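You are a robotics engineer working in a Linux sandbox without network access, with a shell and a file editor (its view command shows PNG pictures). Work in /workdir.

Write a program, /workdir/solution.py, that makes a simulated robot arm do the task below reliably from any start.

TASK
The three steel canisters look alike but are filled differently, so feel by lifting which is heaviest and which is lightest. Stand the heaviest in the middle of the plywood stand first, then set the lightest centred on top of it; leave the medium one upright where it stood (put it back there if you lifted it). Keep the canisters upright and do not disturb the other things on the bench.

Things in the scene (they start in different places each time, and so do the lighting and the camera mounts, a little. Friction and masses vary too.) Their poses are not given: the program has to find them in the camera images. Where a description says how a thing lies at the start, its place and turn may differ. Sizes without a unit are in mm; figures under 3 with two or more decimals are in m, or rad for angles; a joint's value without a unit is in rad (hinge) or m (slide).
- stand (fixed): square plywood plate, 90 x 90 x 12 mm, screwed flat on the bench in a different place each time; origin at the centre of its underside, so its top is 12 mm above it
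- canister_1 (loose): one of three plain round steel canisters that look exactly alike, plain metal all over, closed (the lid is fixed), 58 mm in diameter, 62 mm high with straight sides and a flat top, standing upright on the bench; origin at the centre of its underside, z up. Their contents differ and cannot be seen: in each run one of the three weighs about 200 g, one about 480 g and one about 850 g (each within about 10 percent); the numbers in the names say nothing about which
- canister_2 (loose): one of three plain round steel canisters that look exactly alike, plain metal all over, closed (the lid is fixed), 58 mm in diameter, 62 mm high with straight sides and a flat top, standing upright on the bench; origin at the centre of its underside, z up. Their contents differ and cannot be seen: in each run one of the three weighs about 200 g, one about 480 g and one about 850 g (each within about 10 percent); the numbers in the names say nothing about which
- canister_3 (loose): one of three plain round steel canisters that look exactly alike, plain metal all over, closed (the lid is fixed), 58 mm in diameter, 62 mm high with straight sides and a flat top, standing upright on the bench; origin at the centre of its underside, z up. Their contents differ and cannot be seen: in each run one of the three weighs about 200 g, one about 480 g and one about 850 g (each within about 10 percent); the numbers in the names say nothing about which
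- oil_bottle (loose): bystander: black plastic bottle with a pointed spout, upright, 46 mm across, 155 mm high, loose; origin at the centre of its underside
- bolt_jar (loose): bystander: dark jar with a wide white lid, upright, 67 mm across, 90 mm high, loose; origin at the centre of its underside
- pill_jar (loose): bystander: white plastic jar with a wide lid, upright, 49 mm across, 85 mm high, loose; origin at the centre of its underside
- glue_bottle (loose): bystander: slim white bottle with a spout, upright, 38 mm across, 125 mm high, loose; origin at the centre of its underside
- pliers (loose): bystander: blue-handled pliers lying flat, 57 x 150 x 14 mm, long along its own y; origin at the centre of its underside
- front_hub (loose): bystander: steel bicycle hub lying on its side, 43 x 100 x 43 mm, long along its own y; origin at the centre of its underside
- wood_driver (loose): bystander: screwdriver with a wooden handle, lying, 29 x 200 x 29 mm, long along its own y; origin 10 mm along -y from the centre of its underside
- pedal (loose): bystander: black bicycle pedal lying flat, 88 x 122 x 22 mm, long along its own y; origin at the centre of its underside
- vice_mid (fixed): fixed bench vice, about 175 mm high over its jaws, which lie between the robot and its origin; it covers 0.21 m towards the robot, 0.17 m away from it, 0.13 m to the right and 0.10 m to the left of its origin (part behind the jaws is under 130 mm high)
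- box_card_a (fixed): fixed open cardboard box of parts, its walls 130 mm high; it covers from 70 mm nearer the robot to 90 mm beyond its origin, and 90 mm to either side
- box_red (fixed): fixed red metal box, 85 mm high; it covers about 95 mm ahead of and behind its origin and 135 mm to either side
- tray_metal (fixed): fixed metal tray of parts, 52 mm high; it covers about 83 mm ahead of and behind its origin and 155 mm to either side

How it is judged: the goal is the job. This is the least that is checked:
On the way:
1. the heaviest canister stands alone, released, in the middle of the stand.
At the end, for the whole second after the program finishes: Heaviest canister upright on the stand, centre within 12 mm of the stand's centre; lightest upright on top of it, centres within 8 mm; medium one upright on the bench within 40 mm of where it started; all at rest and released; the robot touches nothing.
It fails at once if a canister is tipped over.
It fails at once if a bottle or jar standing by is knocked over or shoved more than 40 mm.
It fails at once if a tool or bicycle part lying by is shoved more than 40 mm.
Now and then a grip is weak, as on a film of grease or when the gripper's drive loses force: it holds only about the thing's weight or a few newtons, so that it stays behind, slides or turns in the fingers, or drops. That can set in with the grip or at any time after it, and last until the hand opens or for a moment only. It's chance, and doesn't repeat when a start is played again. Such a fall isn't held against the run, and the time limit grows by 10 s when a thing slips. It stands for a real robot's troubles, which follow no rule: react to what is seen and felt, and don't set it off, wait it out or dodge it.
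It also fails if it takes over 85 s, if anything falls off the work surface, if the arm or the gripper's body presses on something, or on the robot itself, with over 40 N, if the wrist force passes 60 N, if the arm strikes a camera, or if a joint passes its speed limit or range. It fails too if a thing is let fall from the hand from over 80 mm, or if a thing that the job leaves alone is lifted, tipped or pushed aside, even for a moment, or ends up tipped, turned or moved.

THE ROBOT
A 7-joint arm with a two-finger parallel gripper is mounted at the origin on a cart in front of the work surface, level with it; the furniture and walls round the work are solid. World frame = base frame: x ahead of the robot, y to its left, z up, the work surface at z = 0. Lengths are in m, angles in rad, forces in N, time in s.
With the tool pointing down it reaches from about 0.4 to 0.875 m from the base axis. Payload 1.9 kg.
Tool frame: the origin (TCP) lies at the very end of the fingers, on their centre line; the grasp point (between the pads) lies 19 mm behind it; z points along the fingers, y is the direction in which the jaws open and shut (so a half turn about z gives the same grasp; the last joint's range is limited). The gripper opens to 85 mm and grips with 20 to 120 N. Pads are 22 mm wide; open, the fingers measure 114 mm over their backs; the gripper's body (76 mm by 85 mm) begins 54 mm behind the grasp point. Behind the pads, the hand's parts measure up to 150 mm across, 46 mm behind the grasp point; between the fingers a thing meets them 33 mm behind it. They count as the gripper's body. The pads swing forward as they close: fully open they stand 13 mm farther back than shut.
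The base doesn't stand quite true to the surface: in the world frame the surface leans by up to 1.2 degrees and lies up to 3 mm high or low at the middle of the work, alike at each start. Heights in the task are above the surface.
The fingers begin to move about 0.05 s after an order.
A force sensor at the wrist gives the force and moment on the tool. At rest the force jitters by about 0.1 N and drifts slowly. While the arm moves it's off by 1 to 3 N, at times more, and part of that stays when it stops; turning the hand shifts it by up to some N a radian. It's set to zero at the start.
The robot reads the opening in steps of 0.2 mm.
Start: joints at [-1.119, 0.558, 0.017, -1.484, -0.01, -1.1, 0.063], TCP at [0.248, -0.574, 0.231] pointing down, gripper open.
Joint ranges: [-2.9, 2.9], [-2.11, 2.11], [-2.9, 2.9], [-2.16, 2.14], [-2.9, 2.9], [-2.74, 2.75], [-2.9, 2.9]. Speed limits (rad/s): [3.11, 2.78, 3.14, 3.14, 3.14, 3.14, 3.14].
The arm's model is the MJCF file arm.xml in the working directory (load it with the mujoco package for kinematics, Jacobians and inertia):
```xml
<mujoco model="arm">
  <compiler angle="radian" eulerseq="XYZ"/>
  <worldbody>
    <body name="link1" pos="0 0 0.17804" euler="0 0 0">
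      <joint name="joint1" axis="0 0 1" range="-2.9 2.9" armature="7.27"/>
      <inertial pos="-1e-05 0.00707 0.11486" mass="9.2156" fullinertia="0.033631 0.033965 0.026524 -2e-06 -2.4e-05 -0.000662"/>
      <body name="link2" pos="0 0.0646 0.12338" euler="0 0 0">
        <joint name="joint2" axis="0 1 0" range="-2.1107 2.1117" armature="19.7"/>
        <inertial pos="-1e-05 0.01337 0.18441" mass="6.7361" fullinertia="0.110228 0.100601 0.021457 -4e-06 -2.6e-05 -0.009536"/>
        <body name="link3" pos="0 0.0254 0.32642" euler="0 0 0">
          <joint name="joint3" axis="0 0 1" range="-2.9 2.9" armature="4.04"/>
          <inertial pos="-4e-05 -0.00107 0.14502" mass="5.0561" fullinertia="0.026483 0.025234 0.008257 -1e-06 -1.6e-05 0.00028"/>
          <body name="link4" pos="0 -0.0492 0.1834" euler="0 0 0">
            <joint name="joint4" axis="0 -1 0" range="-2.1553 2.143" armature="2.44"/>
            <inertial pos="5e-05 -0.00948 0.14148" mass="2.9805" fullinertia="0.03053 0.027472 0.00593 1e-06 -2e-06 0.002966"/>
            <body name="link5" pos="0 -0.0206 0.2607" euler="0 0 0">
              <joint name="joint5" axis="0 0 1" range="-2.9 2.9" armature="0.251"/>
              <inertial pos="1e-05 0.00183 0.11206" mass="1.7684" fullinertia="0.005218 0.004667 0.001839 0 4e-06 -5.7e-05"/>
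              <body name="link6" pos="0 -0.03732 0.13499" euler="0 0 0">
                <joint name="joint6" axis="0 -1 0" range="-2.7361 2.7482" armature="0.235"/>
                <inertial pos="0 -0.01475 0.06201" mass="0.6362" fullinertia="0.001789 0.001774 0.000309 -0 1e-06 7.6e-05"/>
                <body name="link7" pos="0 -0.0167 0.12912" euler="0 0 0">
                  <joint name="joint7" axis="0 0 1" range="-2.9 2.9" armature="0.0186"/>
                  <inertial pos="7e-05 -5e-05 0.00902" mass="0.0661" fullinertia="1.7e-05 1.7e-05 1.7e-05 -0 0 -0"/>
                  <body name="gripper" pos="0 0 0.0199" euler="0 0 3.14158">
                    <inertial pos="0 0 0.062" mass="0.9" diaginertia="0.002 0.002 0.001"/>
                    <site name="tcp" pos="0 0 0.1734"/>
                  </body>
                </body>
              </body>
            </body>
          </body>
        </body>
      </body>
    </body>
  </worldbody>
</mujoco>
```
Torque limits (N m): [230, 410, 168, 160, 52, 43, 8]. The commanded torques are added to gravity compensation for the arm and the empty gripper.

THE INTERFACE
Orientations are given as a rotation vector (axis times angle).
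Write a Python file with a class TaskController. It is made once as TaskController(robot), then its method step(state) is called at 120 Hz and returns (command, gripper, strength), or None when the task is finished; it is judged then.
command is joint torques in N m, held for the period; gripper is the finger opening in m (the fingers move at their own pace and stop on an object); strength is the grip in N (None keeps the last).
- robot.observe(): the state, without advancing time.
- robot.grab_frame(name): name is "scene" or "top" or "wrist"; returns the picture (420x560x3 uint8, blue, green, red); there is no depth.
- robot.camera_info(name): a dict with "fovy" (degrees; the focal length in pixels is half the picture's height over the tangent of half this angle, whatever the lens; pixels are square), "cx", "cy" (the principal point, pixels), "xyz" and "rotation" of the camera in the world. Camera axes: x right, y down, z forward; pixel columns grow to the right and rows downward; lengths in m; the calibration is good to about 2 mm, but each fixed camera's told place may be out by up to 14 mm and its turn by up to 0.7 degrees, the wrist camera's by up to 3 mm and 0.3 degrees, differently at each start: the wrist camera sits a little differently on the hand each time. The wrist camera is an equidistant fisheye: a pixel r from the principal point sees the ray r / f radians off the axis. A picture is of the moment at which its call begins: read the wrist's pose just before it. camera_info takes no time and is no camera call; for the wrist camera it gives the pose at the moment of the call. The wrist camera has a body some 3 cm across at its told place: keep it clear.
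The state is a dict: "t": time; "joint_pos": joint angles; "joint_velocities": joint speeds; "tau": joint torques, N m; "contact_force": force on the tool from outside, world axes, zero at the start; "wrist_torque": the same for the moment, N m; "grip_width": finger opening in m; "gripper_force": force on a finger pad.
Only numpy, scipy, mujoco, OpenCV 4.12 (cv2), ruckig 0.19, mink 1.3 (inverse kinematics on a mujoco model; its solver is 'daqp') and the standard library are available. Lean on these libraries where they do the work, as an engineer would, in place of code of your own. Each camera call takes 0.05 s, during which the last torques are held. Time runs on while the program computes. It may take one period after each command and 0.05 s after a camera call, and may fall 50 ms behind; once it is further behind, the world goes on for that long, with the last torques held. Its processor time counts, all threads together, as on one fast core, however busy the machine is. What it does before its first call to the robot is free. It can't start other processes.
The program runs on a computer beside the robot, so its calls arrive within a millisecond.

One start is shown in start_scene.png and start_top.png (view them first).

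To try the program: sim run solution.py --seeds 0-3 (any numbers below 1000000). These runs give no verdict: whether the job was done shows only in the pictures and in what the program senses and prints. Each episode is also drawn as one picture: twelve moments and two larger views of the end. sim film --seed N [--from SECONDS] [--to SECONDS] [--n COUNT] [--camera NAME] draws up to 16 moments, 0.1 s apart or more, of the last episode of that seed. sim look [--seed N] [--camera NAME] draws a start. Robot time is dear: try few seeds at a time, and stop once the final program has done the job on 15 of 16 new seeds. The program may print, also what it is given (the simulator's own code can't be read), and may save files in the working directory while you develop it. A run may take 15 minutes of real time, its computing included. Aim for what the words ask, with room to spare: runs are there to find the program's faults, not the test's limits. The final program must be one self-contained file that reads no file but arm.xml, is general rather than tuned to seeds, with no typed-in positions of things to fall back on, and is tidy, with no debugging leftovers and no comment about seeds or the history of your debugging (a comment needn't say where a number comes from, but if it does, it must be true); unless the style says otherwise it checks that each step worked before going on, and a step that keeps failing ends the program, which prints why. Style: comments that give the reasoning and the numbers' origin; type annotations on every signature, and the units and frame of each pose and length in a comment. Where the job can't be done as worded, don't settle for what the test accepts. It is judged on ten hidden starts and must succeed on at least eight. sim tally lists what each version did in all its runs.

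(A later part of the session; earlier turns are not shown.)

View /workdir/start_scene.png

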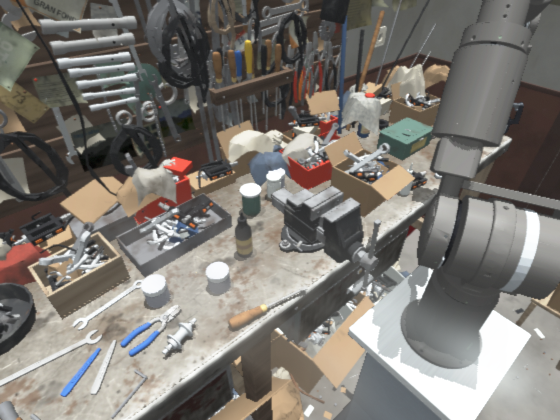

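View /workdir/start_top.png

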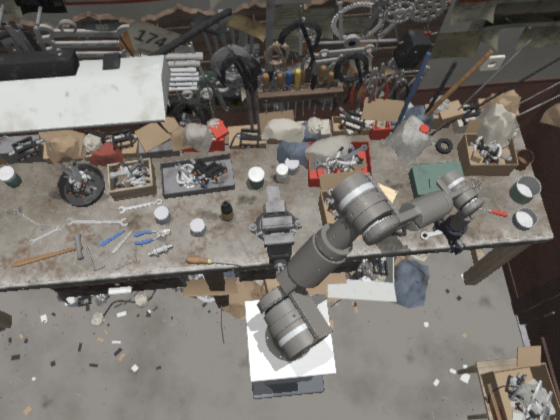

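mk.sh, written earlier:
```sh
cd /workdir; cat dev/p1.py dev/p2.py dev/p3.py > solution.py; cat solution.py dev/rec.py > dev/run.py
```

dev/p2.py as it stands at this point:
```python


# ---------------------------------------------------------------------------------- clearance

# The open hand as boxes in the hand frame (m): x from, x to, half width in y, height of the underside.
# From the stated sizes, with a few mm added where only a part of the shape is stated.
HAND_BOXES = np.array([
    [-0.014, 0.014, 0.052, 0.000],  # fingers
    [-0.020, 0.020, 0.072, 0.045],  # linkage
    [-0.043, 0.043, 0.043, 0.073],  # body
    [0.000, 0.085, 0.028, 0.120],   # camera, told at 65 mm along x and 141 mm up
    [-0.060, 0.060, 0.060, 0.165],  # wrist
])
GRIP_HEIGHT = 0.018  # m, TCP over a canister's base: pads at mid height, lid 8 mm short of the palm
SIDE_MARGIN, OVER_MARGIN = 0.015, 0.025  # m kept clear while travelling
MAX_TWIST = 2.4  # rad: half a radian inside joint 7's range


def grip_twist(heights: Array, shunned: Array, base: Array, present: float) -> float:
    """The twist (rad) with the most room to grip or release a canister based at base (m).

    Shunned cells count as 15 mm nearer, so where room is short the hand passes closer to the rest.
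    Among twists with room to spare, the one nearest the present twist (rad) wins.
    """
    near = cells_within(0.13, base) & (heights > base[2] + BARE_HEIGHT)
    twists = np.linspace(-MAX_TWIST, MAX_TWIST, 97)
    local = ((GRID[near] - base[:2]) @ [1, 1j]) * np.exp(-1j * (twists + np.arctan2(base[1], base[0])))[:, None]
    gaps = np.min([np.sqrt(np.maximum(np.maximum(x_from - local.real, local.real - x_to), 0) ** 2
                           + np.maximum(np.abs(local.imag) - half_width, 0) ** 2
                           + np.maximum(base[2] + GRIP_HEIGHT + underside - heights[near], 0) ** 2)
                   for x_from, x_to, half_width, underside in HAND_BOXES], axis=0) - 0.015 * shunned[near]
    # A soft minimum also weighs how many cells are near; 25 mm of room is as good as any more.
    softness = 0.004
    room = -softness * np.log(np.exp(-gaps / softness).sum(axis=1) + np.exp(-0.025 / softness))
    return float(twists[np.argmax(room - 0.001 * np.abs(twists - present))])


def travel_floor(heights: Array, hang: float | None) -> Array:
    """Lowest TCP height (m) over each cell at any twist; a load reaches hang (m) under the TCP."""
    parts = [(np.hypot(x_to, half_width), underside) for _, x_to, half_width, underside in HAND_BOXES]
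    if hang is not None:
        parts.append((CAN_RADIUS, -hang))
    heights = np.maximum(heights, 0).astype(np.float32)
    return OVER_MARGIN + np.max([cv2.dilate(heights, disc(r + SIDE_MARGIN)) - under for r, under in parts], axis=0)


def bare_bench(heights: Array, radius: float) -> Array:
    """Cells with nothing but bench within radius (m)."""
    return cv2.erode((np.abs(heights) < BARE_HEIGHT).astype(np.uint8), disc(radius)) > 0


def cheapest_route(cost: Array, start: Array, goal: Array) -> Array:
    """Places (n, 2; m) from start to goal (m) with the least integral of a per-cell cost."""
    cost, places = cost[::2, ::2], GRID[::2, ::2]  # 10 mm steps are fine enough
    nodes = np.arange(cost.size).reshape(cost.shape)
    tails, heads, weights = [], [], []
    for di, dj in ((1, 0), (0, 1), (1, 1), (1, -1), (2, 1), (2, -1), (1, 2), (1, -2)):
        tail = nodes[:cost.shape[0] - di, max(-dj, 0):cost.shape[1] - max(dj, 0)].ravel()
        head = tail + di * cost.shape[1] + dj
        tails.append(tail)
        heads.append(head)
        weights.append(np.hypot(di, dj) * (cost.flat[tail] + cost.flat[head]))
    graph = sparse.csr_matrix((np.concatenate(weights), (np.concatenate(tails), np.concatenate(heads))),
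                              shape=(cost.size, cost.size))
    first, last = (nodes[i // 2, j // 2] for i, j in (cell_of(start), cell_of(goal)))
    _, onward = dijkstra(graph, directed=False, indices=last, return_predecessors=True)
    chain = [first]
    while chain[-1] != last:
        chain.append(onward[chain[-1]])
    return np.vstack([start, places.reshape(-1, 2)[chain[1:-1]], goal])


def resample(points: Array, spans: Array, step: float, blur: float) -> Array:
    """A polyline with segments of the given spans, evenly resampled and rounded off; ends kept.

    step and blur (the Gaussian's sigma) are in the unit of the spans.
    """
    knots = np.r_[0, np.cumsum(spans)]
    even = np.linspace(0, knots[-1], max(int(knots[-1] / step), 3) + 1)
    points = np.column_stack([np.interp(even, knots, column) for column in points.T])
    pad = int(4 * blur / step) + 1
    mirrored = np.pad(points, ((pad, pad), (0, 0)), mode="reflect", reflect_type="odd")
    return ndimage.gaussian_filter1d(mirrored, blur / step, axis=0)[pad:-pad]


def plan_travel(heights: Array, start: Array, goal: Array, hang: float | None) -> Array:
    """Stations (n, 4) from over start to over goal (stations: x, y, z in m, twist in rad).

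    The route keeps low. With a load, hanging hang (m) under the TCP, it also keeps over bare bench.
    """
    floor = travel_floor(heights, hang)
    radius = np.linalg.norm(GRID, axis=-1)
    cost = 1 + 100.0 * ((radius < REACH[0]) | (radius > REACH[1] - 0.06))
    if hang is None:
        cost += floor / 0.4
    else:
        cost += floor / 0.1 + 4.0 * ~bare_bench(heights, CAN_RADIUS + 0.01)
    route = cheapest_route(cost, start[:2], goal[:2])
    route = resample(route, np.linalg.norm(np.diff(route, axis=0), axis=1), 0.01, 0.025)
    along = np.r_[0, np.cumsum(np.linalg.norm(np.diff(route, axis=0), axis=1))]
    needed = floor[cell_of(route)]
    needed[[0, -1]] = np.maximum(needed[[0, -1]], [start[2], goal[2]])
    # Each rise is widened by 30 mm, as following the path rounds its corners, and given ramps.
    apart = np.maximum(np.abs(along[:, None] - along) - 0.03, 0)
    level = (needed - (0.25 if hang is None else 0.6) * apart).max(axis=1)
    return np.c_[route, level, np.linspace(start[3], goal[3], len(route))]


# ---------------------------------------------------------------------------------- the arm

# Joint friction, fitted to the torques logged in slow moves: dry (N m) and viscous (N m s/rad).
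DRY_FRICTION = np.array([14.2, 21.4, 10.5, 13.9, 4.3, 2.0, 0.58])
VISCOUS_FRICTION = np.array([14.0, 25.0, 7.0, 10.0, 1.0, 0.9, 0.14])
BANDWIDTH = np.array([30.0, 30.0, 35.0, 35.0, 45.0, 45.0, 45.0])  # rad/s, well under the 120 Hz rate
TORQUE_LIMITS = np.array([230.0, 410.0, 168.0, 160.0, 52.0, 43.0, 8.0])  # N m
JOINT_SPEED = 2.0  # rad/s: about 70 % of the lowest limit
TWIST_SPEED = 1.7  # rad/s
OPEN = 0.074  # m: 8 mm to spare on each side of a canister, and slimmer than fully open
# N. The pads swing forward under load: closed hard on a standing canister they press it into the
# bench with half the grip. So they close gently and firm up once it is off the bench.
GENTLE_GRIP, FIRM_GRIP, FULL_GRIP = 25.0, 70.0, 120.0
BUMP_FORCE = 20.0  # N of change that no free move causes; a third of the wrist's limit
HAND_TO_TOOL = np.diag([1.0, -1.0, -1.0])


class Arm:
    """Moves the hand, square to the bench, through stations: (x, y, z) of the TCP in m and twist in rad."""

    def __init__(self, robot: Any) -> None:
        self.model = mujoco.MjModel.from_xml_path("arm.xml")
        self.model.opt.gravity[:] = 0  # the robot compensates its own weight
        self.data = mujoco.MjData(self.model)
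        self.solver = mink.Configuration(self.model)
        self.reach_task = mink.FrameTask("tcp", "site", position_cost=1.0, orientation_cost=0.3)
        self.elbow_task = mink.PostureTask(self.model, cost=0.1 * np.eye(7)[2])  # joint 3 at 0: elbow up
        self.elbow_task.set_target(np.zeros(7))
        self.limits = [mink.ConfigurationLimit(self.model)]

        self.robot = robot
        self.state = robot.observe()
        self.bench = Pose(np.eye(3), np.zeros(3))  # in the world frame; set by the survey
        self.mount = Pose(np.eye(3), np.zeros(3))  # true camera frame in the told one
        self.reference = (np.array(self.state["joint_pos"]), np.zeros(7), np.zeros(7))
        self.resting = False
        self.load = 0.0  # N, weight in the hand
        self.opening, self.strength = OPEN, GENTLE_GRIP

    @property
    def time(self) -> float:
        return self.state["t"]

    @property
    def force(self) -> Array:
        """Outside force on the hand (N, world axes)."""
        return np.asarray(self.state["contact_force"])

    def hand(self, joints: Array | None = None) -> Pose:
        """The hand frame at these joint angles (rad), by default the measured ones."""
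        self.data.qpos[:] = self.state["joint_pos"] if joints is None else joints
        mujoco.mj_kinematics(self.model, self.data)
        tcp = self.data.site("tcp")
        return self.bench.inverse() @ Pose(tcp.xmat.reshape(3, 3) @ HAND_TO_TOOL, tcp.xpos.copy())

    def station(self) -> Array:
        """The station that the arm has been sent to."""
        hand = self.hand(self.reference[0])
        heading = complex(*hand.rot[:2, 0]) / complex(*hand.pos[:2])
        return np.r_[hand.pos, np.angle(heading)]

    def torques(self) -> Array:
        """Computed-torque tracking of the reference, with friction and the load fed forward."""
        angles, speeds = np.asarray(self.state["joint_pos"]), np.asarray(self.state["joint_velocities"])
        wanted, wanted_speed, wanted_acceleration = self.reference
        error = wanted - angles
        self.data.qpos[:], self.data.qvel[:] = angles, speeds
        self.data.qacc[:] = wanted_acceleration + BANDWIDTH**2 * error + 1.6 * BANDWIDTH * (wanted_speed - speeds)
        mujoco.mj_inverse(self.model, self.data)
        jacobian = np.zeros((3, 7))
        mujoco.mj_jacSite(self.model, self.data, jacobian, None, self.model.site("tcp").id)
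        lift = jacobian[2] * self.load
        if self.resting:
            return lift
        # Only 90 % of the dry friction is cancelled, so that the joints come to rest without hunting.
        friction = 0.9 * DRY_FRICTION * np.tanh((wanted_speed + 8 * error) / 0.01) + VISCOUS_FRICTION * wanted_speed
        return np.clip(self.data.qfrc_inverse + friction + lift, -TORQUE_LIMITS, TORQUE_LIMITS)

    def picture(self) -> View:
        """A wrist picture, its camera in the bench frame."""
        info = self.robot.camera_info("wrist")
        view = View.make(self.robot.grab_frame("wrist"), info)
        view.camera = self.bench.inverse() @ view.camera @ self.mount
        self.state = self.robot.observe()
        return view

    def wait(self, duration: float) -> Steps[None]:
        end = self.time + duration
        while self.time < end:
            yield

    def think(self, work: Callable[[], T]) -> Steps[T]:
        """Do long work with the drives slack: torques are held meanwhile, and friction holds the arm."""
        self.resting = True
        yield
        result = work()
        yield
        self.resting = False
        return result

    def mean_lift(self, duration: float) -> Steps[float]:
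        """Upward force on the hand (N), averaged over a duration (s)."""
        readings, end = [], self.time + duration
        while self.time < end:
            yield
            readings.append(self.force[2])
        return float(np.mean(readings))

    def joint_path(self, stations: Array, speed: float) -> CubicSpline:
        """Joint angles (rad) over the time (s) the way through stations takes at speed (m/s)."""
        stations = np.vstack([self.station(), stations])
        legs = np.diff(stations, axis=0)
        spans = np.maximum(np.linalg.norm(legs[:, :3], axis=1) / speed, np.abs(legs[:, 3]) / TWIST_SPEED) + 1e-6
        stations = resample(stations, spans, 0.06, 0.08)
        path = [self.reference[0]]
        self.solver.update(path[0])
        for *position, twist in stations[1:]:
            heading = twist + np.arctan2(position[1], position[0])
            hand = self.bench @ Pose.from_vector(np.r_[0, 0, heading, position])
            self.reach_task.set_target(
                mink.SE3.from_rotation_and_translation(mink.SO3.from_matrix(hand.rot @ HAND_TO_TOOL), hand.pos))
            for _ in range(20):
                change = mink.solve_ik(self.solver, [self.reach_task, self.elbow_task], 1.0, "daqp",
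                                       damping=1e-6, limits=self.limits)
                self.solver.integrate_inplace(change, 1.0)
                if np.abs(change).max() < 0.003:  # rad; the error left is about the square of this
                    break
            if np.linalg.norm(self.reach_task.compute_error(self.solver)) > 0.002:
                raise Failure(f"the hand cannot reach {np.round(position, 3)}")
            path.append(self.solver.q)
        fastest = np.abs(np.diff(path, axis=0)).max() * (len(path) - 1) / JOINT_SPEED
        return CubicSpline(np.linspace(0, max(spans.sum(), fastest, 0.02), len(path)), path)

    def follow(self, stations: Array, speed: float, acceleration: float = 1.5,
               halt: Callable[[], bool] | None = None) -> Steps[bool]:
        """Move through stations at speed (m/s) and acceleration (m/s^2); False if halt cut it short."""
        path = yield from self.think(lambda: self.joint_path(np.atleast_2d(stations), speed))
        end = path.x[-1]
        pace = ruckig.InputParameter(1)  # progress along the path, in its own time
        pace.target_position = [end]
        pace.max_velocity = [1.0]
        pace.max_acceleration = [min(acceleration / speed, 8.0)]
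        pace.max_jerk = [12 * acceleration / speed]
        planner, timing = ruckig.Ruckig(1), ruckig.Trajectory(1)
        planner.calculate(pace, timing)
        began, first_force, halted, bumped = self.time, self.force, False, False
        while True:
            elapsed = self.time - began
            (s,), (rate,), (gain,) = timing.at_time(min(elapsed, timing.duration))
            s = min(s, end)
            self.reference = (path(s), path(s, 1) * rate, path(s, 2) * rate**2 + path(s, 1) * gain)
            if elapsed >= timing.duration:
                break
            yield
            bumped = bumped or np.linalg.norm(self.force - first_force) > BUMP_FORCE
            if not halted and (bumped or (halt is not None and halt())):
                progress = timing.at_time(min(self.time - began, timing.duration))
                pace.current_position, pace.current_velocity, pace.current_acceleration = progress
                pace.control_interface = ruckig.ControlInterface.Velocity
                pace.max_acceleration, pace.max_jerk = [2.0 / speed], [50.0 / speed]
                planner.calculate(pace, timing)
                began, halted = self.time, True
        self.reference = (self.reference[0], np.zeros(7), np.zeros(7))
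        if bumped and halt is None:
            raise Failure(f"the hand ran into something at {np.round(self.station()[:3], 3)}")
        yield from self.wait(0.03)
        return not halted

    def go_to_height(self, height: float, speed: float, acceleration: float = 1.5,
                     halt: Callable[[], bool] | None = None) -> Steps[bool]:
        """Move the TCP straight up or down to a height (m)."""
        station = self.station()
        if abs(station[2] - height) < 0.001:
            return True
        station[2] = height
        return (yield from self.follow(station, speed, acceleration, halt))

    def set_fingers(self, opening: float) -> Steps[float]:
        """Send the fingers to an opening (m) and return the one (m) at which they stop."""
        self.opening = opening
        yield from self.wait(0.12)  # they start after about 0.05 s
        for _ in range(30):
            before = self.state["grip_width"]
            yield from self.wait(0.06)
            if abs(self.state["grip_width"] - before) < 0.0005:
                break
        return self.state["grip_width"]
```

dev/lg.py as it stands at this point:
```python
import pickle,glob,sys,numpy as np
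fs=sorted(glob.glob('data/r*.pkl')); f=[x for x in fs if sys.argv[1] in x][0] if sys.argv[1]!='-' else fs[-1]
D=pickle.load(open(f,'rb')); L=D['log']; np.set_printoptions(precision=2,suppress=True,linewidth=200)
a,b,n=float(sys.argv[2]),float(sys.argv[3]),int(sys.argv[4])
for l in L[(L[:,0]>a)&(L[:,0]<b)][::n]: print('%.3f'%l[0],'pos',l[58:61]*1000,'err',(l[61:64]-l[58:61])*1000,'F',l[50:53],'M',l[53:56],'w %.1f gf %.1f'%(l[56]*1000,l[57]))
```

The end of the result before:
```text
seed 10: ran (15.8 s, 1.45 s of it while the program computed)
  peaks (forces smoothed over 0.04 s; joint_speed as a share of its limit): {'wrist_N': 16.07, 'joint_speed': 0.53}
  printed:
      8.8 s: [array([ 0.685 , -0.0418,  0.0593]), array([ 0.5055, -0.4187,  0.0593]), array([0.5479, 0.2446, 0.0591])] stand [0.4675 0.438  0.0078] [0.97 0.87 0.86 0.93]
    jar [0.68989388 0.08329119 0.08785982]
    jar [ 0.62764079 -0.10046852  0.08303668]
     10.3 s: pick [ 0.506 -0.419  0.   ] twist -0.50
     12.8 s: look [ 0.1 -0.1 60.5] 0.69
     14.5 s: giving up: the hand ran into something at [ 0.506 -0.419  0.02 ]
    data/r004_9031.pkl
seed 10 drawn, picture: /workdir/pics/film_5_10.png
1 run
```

```bash
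cd /workdir; python3 - <<'EOF'
def sub(f,a,b):
    s=open(f).read(); assert a in s,(f,a); open(f,'w').write(s.replace(a,b))
p1,p2,p3='dev/p1.py','dev/p2.py','dev/p3.py'
sub(p2,"BUMP_FORCE = 20.0  # N of change that no free move causes; a third of the wrist's limit","# N at the wrist that mean a collision: above the sensor's error when open, and above the weight\n# and the pads' push when gripping; both are well inside the 40 N allowed.\nBUMP_OPEN, BUMP_GRIPPING = 10.0, 28.0")
sub(p2,"began, first_force, halted, bumped = self.time, self.force, False, False","began, halted, bumped = self.time, False, False")
sub(p2,"np.linalg.norm(self.force - first_force) > BUMP_FORCE","np.linalg.norm(self.force) > (BUMP_OPEN if self.opening else BUMP_GRIPPING)")
EOF
sh dev/mk.sh; sim run dev/run.py --seeds 10
```

```text
seed 10: ran (31.64 s, 1.27 s of it while the program computed)
  peaks (forces smoothed over 0.04 s; joint_speed as a share of its limit): {'wrist_N': 16.32, 'joint_speed': 0.53}
  printed:
      8.8 s: [array([ 0.685 , -0.0418,  0.0593]), array([ 0.5055, -0.4187,  0.0593]), array([0.5479, 0.2446, 0.0591])] stand [0.4675 0.438  0.0078] [0.97 0.87 0.86 0.93]
    jar [0.68989388 0.08329119 0.08785982]
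    jar [ 0.62764079 -0.10046852  0.08303668]
     10.1 s: pick [ 0.506 -0.419  0.   ] twist -0.50
     12.7 s: look [ 0.2 -0.1 60.3] 0.69
     15.2 s: weight 8.33 heaviest width 0.0583 force 79.2
     15.2 s: place twist -0.45
     20.8 s: touch True at 0.9 force 18.4
     21.8 s: look [ 2.5  1.4 63.9] 0.71
     21.8 s: heaviest off by [2.6 2.1 0. ]
     21.8 s: pick [0.548 0.245 0.   ] twist 1.15
     23.7 s: look [-0.1  1.7 62.2] 0.83
     26.2 s: weight 2.39 lightest width 0.0570 force 74.5
     26.2 s: place twist 1.15
     29.4 s: touch True at 0.6 force 15.8
     30.3 s: look [-0.4  0.  63.5] 0.73
     30.3 s: lightest off by [-0.2  0.3  0. ]
    data/r005_10359.pkl
seed 10 drawn, picture: /workdir/pics/film_6_10.png
1 run
```

```bash
cd /workdir; cat > dev/fv.py <<'EOF'
import pickle,glob,cv2,numpy as np,sys
fs=sorted(glob.glob('data/r*.pkl')); f=[x for x in fs if sys.argv[1] in x][0] if sys.argv[1]!='-' else fs[-1]
D=pickle.load(open(f,'rb')); a,b=float(sys.argv[2]),float(sys.argv[3])
ims=[]
for fr in D['frames']:
    if a<fr['t']<b:
        im=fr['im'][160:400,140:440].copy(); cv2.putText(im,'%.2f'%fr['t'],(3,230),0,.6,(0,255,255),1); ims.append(im)
ims=ims[:42]; ims+=[ims[0]*0]*(-len(ims)%6)
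cv2.imwrite('m.png',np.vstack([np.hstack(ims[i:i+6]) for i in range(0,len(ims),6)]))
EOF
python3 dev/fv.py - 10 40; python3 dev/lg.py - 14 21.3 9
```

View /workdir/m.png

View /workdir/pics/film_6_10.png

```text
14.008 pos [ 506.52 -418.25   18.36] err [-0.84 -0.57 -0.36] F [-4.47  0.08  9.3 ] M [-0.06  0.69 -0.02] w 58.6 gf 6.7
14.083 pos [ 506.68 -418.3    18.51] err [-1.01 -0.52 -0.51] F [-2.21 -0.96 17.27] M [-0.31  0.61  0.05] w 58.3 gf 25.9
14.208 pos [ 506.67 -418.31   18.51] err [-0.99 -0.52 -0.45] F [-1.48 -0.14 16.34] M [-0.15  0.49  0.06] w 58.3 gf 25.8
14.283 pos [ 506.58 -418.05   18.98] err [-0.9  -0.77  0.26] F [-0.34  1.02 -9.67] M [0.13 0.06 0.  ] w 58.1 gf 28.9
14.358 pos [ 506.29 -417.91   21.99] err [-0.61 -0.91  0.39] F [-0.2   0.17 -8.39] M [ 0.04 -0.02 -0.  ] w 58.1 gf 28.9
14.433 pos [ 505.94 -417.71   25.56] err [-0.27 -1.11  0.55] F [-0.09 -0.06 -8.19] M [ 0.01 -0.02  0.01] w 58.1 gf 28.9
14.508 pos [ 505.66 -417.55   28.34] err [ 0.02 -1.27  0.7 ] F [-0.1  -0.06 -7.45] M [ 0.01 -0.01  0.01] w 58.1 gf 29.0
14.583 pos [ 505.56 -417.49   29.14] err [ 0.12 -1.33  0.83] F [ 0.16 -0.45 -7.72] M [ 0.02 -0.    0.  ] w 58.1 gf 29.0
14.658 pos [ 505.57 -417.51   29.15] err [ 0.11 -1.31  0.85] F [-0.74 -0.5  -8.07] M [0.01 0.09 0.02] w 57.2 gf 78.0
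14.733 pos [ 505.75 -417.64   29.24] err [-0.07 -1.18  0.76] F [ 0.45 -0.45 -7.72] M [-0.02 -0.05 -0.  ] w 57.2 gf 79.2
14.808 pos [ 505.74 -417.63   29.23] err [-0.07 -1.19  0.77] F [-0.05 -0.11 -8.42] M [-0.01 -0.01 -0.  ] w 57.2 gf 79.2
14.883 pos [ 505.74 -417.63   29.22] err [-0.07 -1.19  0.78] F [ 0.03 -0.23 -8.28] M [ 0.   -0.02  0.01] w 57.2 gf 79.2
14.958 pos [ 505.75 -417.62   29.22] err [-0.07 -1.2   0.78] F [ 0.02 -0.1  -8.27] M [ 0.01 -0.01 -0.  ] w 57.2 gf 79.2
15.033 pos [ 505.74 -417.63   29.22] err [-0.07 -1.19  0.78] F [ 0.   -0.16 -8.38] M [ 0.01 -0.01  0.  ] w 57.2 gf 79.2
15.108 pos [ 505.74 -417.63   29.23] err [-0.07 -1.19  0.77] F [ 0.04 -0.17 -8.09] M [ 0.01 -0.02  0.  ] w 57.2 gf 79.2
15.233 pos [ 505.77 -417.64   29.33] err [-0.1  -1.18  0.88] F [ -0.41   0.01 -10.52] M [0.04 0.01 0.01] w 57.2 gf 79.2
15.308 pos [ 506.03 -417.9    34.16] err [-0.36 -0.92  0.49] F [ -0.32  -0.   -11.48] M [ 0.01 -0.01 -0.  ] w 57.2 gf 79.2
15.383 pos [ 506.05 -418.11   47.  ] err [-0.38 -0.71  0.29] F [ -0.3    0.12 -10.9 ] M [0.04 0.01 0.  ] w 57.2 gf 79.2
15.458 pos [ 505.99 -418.38   67.41] err [-0.32 -0.44  0.08] F [-0.54  0.09 -7.91] M [-0.   -0.02  0.02] w 57.2 gf 79.2
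15.533 pos [ 505.83 -418.61   89.81] err [-0.15 -0.21  0.17] F [ 0.3  -0.17 -8.94] M [0.02 0.01 0.02] w 57.2 gf 79.2
15.608 pos [ 505.63 -418.8   112.29] err [ 0.04 -0.03  0.19] F [ 0.16 -0.89 -8.06] M [ 0.01 -0.02  0.01] w 57.2 gf 79.2
15.683 pos [ 505.48 -419.02  134.83] err [0.19 0.2  0.15] F [-1.01 -0.64 -7.24] M [ 0.02 -0.01  0.01] w 57.2 gf 79.2
15.758 pos [ 505.56 -419.1   155.59] err [ 0.12  0.28 -0.01] F [ 0.33 -0.14 -4.94] M [ 0.06 -0.04 -0.  ] w 57.2 gf 79.2
15.833 pos [ 505.52 -419.17  168.83] err [0.15 0.35 0.07] F [ 1.22 -0.09 -5.6 ] M [ 0.02 -0.04  0.  ] w 57.2 gf 79.2
15.908 pos [ 505.46 -419.19  173.74] err [0.21 0.37 0.17] F [ 0.05 -0.71 -6.64] M [ 0.02 -0.02  0.02] w 57.2 gf 79.3
15.983 pos [ 505.39 -419.14  173.88] err [0.28 0.32 0.35] F [-0.47 -0.13 -8.6 ] M [0.06 0.03 0.01] w 57.2 gf 79.3
16.058 pos [ 505.51 -419.    174.04] err [0.2  0.5  0.39] F [-1.64 -1.74 -9.91] M [-0.13  0.18  0.  ] w 57.2 gf 79.3
16.133 pos [ 506.48 -414.54  177.06] err [-0.24  0.54  0.04] F [-0.32 -2.7  -9.78] M [-0.24  0.03  0.01] w 57.2 gf 79.3
16.208 pos [ 507.83 -402.74  183.98] err [-0.24  0.37 -0.05] F [ 0.91 -2.92 -9.06] M [-0.27  0.01  0.01] w 57.2 gf 79.3
16.283 pos [ 509.87 -384.49  193.83] err [-0.38  0.15 -0.17] F [ 0.86 -0.98 -7.5 ] M [-0.05 -0.03  0.  ] w 57.2 gf 79.2
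16.358 pos [ 511.45 -364.25  202.48] err [-0.39  0.1  -0.1 ] F [-0.6  -0.94 -7.28] M [-0.02 -0.    0.01] w 57.2 gf 79.3
16.483 pos [ 512.34 -329.04  213.28] err [-0.06 -0.21 -0.08] F [ 0.2  -0.96 -7.86] M [-0.03 -0.02  0.01] w 57.2 gf 79.3
16.558 pos [ 512.71 -307.81  218.84] err [-0.25 -0.28  0.  ] F [ 0.35 -0.05 -7.71] M [ 0.02 -0.02  0.03] w 57.2 gf 79.3
16.633 pos [ 512.71 -286.56  224.62] err [-0.22 -0.39 -0.04] F [-0.15 -0.32 -7.19] M [-0.03 -0.04  0.02] w 57.2 gf 79.3
16.708 pos [ 512.8  -265.07  229.1 ] err [-0.3  -0.42 -0.07] F [-0.14 -0.6  -6.23] M [-0.03 -0.04  0.02] w 57.2 gf 79.3
16.783 pos [ 512.84 -242.86  230.96] err [-0.32 -0.56  0.01] F [ 0.07  0.39 -7.38] M [0.02 0.01 0.03] w 57.2 gf 79.3
16.908 pos [ 513.11 -205.38  231.43] err [-0.34 -0.65 -0.  ] F [ 0.82  0.09 -8.06] M [ 0.16 -0.12  0.02] w 57.2 gf 79.3
16.983 pos [ 513.77 -183.2   231.38] err [-0.17 -0.4  -0.05] F [-0.36 -1.08 -8.29] M [0.02 0.06 0.02] w 57.2 gf 79.3
17.058 pos [ 515.84 -160.9   230.58] err [-0.18 -0.55 -0.04] F [-1.05  0.18 -7.4 ] M [0.03 0.06 0.02] w 57.2 gf 79.3
17.133 pos [ 519.6  -139.5   227.53] err [-0.2  -0.63 -0.15] F [-1.04 -0.68 -5.5 ] M [0.06 0.07 0.02] w 57.2 gf 79.3
17.208 pos [ 524.65 -119.37  220.43] err [-0.24 -0.74 -0.07] F [-0.03  0.95 -6.41] M [ 0.03 -0.03  0.02] w 57.2 gf 79.3
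17.283 pos [ 529.82 -100.7   210.29] err [-0.24 -0.39 -0.06] F [-0.62 -0.07 -6.97] M [ 0.03 -0.05  0.03] w 57.2 gf 79.3
17.408 pos [535.01 -68.97 191.42] err [-0.21 -0.57 -0.03] F [ 1.39 -0.59 -6.95] M [ 0.04 -0.12  0.02] w 57.2 gf 79.3
17.483 pos [535.1  -49.29 181.08] err [-0.13 -0.71 -0.01] F [ 1.05 -1.14 -8.84] M [-0.02 -0.04  0.02] w 57.2 gf 79.3
17.558 pos [533.95 -29.09 173.9 ] err [-0.1  -0.41 -0.06] F [  1.24  -0.78 -10.1 ] M [-0.05 -0.04  0.03] w 57.2 gf 79.3
17.633 pos [532.26  -7.45 170.81] err [-0.09 -0.47 -0.12] F [-0.78 -1.   -8.65] M [ 0.02 -0.03  0.03] w 57.2 gf 79.3
17.708 pos [529.67  14.69 170.02] err [-0.1  -0.54  0.02] F [-0.12 -1.14 -8.32] M [ 0.04 -0.09  0.02] w 57.2 gf 79.3
17.833 pos [520.91  50.99 170.12] err [-0.18 -0.75 -0.09] F [ 1.18  0.37 -6.93] M [ 0.11 -0.11  0.03] w 57.2 gf 79.2
17.908 pos [512.79  71.88 169.98] err [ 0.03 -0.67  0.01] F [ 1.2  -1.9  -8.76] M [ 0.05 -0.02  0.04] w 57.2 gf 79.3
17.983 pos [504.23  92.65 169.73] err [ 0.12 -0.64  0.04] F [ 1.38 -1.75 -7.67] M [-0.01 -0.    0.03] w 57.2 gf 79.3
18.058 pos [496.15 113.66 169.18] err [ 0.17 -0.68  0.06] F [ 0.4  -0.69 -8.18] M [0.04 0.03 0.02] w 57.2 gf 79.3
18.133 pos [488.83 134.89 168.59] err [ 0.19 -0.7   0.05] F [ 0.6  -1.22 -7.54] M [0.04 0.01 0.03] w 57.2 gf 79.3
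18.208 pos [477.59 170.   165.95] err [ 1.48 -0.25  0.46] F [ 1.53 -1.63 -7.73] M [ 0.07 -0.02  0.03] w 57.2 gf 79.3
18.333 pos [474.64 191.08 162.08] err [ 0.78 -0.22  0.17] F [ 0.11 -0.46 -7.09] M [0.1  0.03 0.04] w 57.2 gf 79.3
18.408 pos [473.4  211.82 155.05] err [ 0.44 -0.33  0.12] F [-0.01 -0.07 -7.49] M [0.05 0.04 0.03] w 57.2 gf 79.3
18.483 pos [473.63 231.75 145.54] err [ 0.47 -0.33  0.1 ] F [-1.12 -1.44 -7.67] M [0.06 0.06 0.03] w 57.2 gf 79.3
18.558 pos [475.61 251.01 134.49] err [ 0.53 -0.31  0.17] F [-1.06 -1.43 -8.22] M [0.05 0.06 0.02] w 57.2 gf 79.3
18.633 pos [479.48 269.93 123.24] err [ 0.51 -0.33  0.12] F [-0.48 -1.08 -9.52] M [0.03 0.04 0.01] w 57.2 gf 79.3
18.758 pos [488.61 301.46 106.02] err [ 0.24 -0.37  0.15] F [ 0.74 -0.21 -9.4 ] M [ 0.06 -0.08  0.03] w 57.2 gf 79.3
18.833 pos [493.09 320.93  97.15] err [ 0.2  -0.4   0.09] F [ 1.22 -0.98 -9.59] M [ 0.04 -0.1   0.03] w 57.2 gf 79.3
18.908 pos [494.74 340.76  88.97] err [ 0.15 -0.35  0.08] F [ 1.7  -0.91 -8.28] M [ 0.05 -0.17  0.02] w 57.2 gf 79.3
18.983 pos [492.56 360.55  80.88] err [ 0.23 -0.31  0.03] F [ 2.02 -0.95 -7.98] M [ 0.1  -0.15  0.03] w 57.2 gf 79.3
19.058 pos [487.28 379.59  71.78] err [ 0.37 -0.17  0.06] F [ 0.72  0.14 -7.81] M [ 0.06 -0.06  0.03] w 57.2 gf 79.3
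19.183 pos [475.76 411.53  58.72] err [ 0.59 -0.08  0.51] F [ -1.05  -0.71 -11.49] M [0.06 0.11 0.02] w 57.2 gf 79.3
19.258 pos [470.72 427.85  56.21] err [ 0.2  -0.36  0.07] F [ 0.31  1.11 -8.18] M [0.34 0.08 0.04] w 57.2 gf 79.2
19.333 pos [468.04 436.45  55.29] err [ 0.07 -0.32 -0.  ] F [-0.47  1.35 -8.59] M [0.35 0.12 0.02] w 57.2 gf 79.3
19.408 pos [467.53 438.08  55.15] err [-0.   -0.12 -0.03] F [ 0.06 -0.75 -8.34] M [0.12 0.04 0.03] w 57.2 gf 79.3
19.483 pos [467.55 438.06  55.15] err [-0.03 -0.1  -0.03] F [ 0.26 -1.01 -8.15] M [0.1  0.03 0.05] w 57.2 gf 79.3
19.558 pos [467.51 438.03  53.95] err [ 0.02 -0.06 -0.19] F [ 0.27 -1.34 -7.12] M [0.06 0.02 0.03] w 57.2 gf 79.3
19.633 pos [467.77 438.38  50.8 ] err [-0.24 -0.41 -0.2 ] F [ 1.02 -0.08 -8.97] M [ 0.16 -0.1   0.03] w 57.2 gf 79.3
19.708 pos [467.78 438.39  50.37] err [-0.25 -0.42 -0.37] F [ 0.86 -0.29 -7.11] M [ 0.12 -0.07  0.04] w 57.2 gf 79.3
19.783 pos [467.75 438.36  50.32] err [-0.23 -0.4  -0.43] F [ 0.46 -0.88 -7.29] M [ 0.07 -0.02  0.02] w 57.2 gf 79.3
19.858 pos [467.67 438.36  47.23] err [-0.15 -0.4  -0.26] F [ 0.78 -1.1  -6.57] M [0.05 0.02 0.02] w 57.2 gf 79.3
19.933 pos [467.37 438.22  40.85] err [ 0.16 -0.26  0.03] F [ 0.44 -1.21 -9.09] M [0.03 0.02 0.02] w 57.2 gf 79.3
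20.008 pos [467.42 438.35  37.42] err [ 0.11 -0.39 -0.15] F [ 0.15 -1.6  -9.13] M [0.05 0.   0.03] w 57.2 gf 79.3
20.083 pos [467.49 438.43  37.29] err [ 0.04 -0.47 -0.29] F [ 0.52 -0.97 -7.87] M [ 0.05 -0.01  0.03] w 57.2 gf 79.3
20.208 pos [467.49 438.42  37.29] err [ 0.04 -0.46 -0.29] F [ 0.59 -0.92 -7.68] M [ 0.04 -0.01  0.03] w 57.2 gf 79.3
20.283 pos [467.48 438.43  37.28] err [ 0.04 -0.46 -0.3 ] F [ 0.48 -0.94 -7.9 ] M [0.03 0.   0.01] w 57.2 gf 79.3
20.358 pos [467.47 438.42  36.9 ] err [ 0.05 -0.46 -0.39] F [ 0.54 -1.25 -7.99] M [0.   0.03 0.03] w 57.2 gf 79.3
20.433 pos [467.59 438.58  35.77] err [-0.07 -0.62 -0.3 ] F [ 0.21 -1.02 -8.  ] M [0.03 0.   0.03] w 57.2 gf 79.3
20.508 pos [467.69 438.72  34.73] err [-0.17 -0.76 -0.39] F [ 0.68 -1.12 -7.77] M [0.02 0.02 0.03] w 57.2 gf 79.3
20.583 pos [467.6  438.66  33.53] err [-0.08 -0.7  -0.32] F [ 0.2  -1.25 -7.84] M [0.01 0.02 0.03] w 57.2 gf 79.3
20.658 pos [467.52 438.59  32.41] err [ 0.01 -0.63 -0.32] F [ 0.24 -0.97 -7.74] M [0.03 0.   0.02] w 57.2 gf 79.3
20.733 pos [467.52 438.63  31.25] err [ 0.01 -0.67 -0.29] F [ 0.49 -1.2  -8.13] M [0.04 0.   0.03] w 57.2 gf 79.3
20.808 pos [467.55 438.67  30.89] err [-0.02 -0.7  -0.57] F [-3.12 -0.99  9.87] M [-0.23  0.47 -0.02] w 57.2 gf 81.0
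20.883 pos [467.54 438.67  30.89] err [-0.02 -0.71 -0.57] F [-2.98 -1.16 10.79] M [-0.26  0.46 -0.  ] w 57.2 gf 81.0
20.958 pos [467.53 438.65  30.82] err [-0.01 -0.69 -0.49] F [ 0.34 -0.83  0.17] M [ 0.04 -0.    0.03] w 66.6 gf 0.0
21.033 pos [467.51 438.62  30.77] err [ 0.01 -0.66 -0.44] F [ 0.17 -0.85 -0.04] M [0.04 0.01 0.02] w 73.8 gf 0.0
21.108 pos [467.52 438.62  30.77] err [ 0.   -0.66 -0.45] F [ 0.31 -1.06  0.03] M [0.03 0.01 0.03] w 74.0 gf 0.0
21.183 pos [467.5  438.57  31.48] err [ 0.02 -0.61  0.11] F [ 0.35 -1.07 -1.68] M [0.04 0.   0.03] w 74.0 gf 0.0
21.258 pos [467.23 438.07  39.27] err [ 0.29 -0.11  0.28] F [ 0.16 -1.19 -1.81] M [0.01 0.01 0.03] w 74.0 gf 0.0
```

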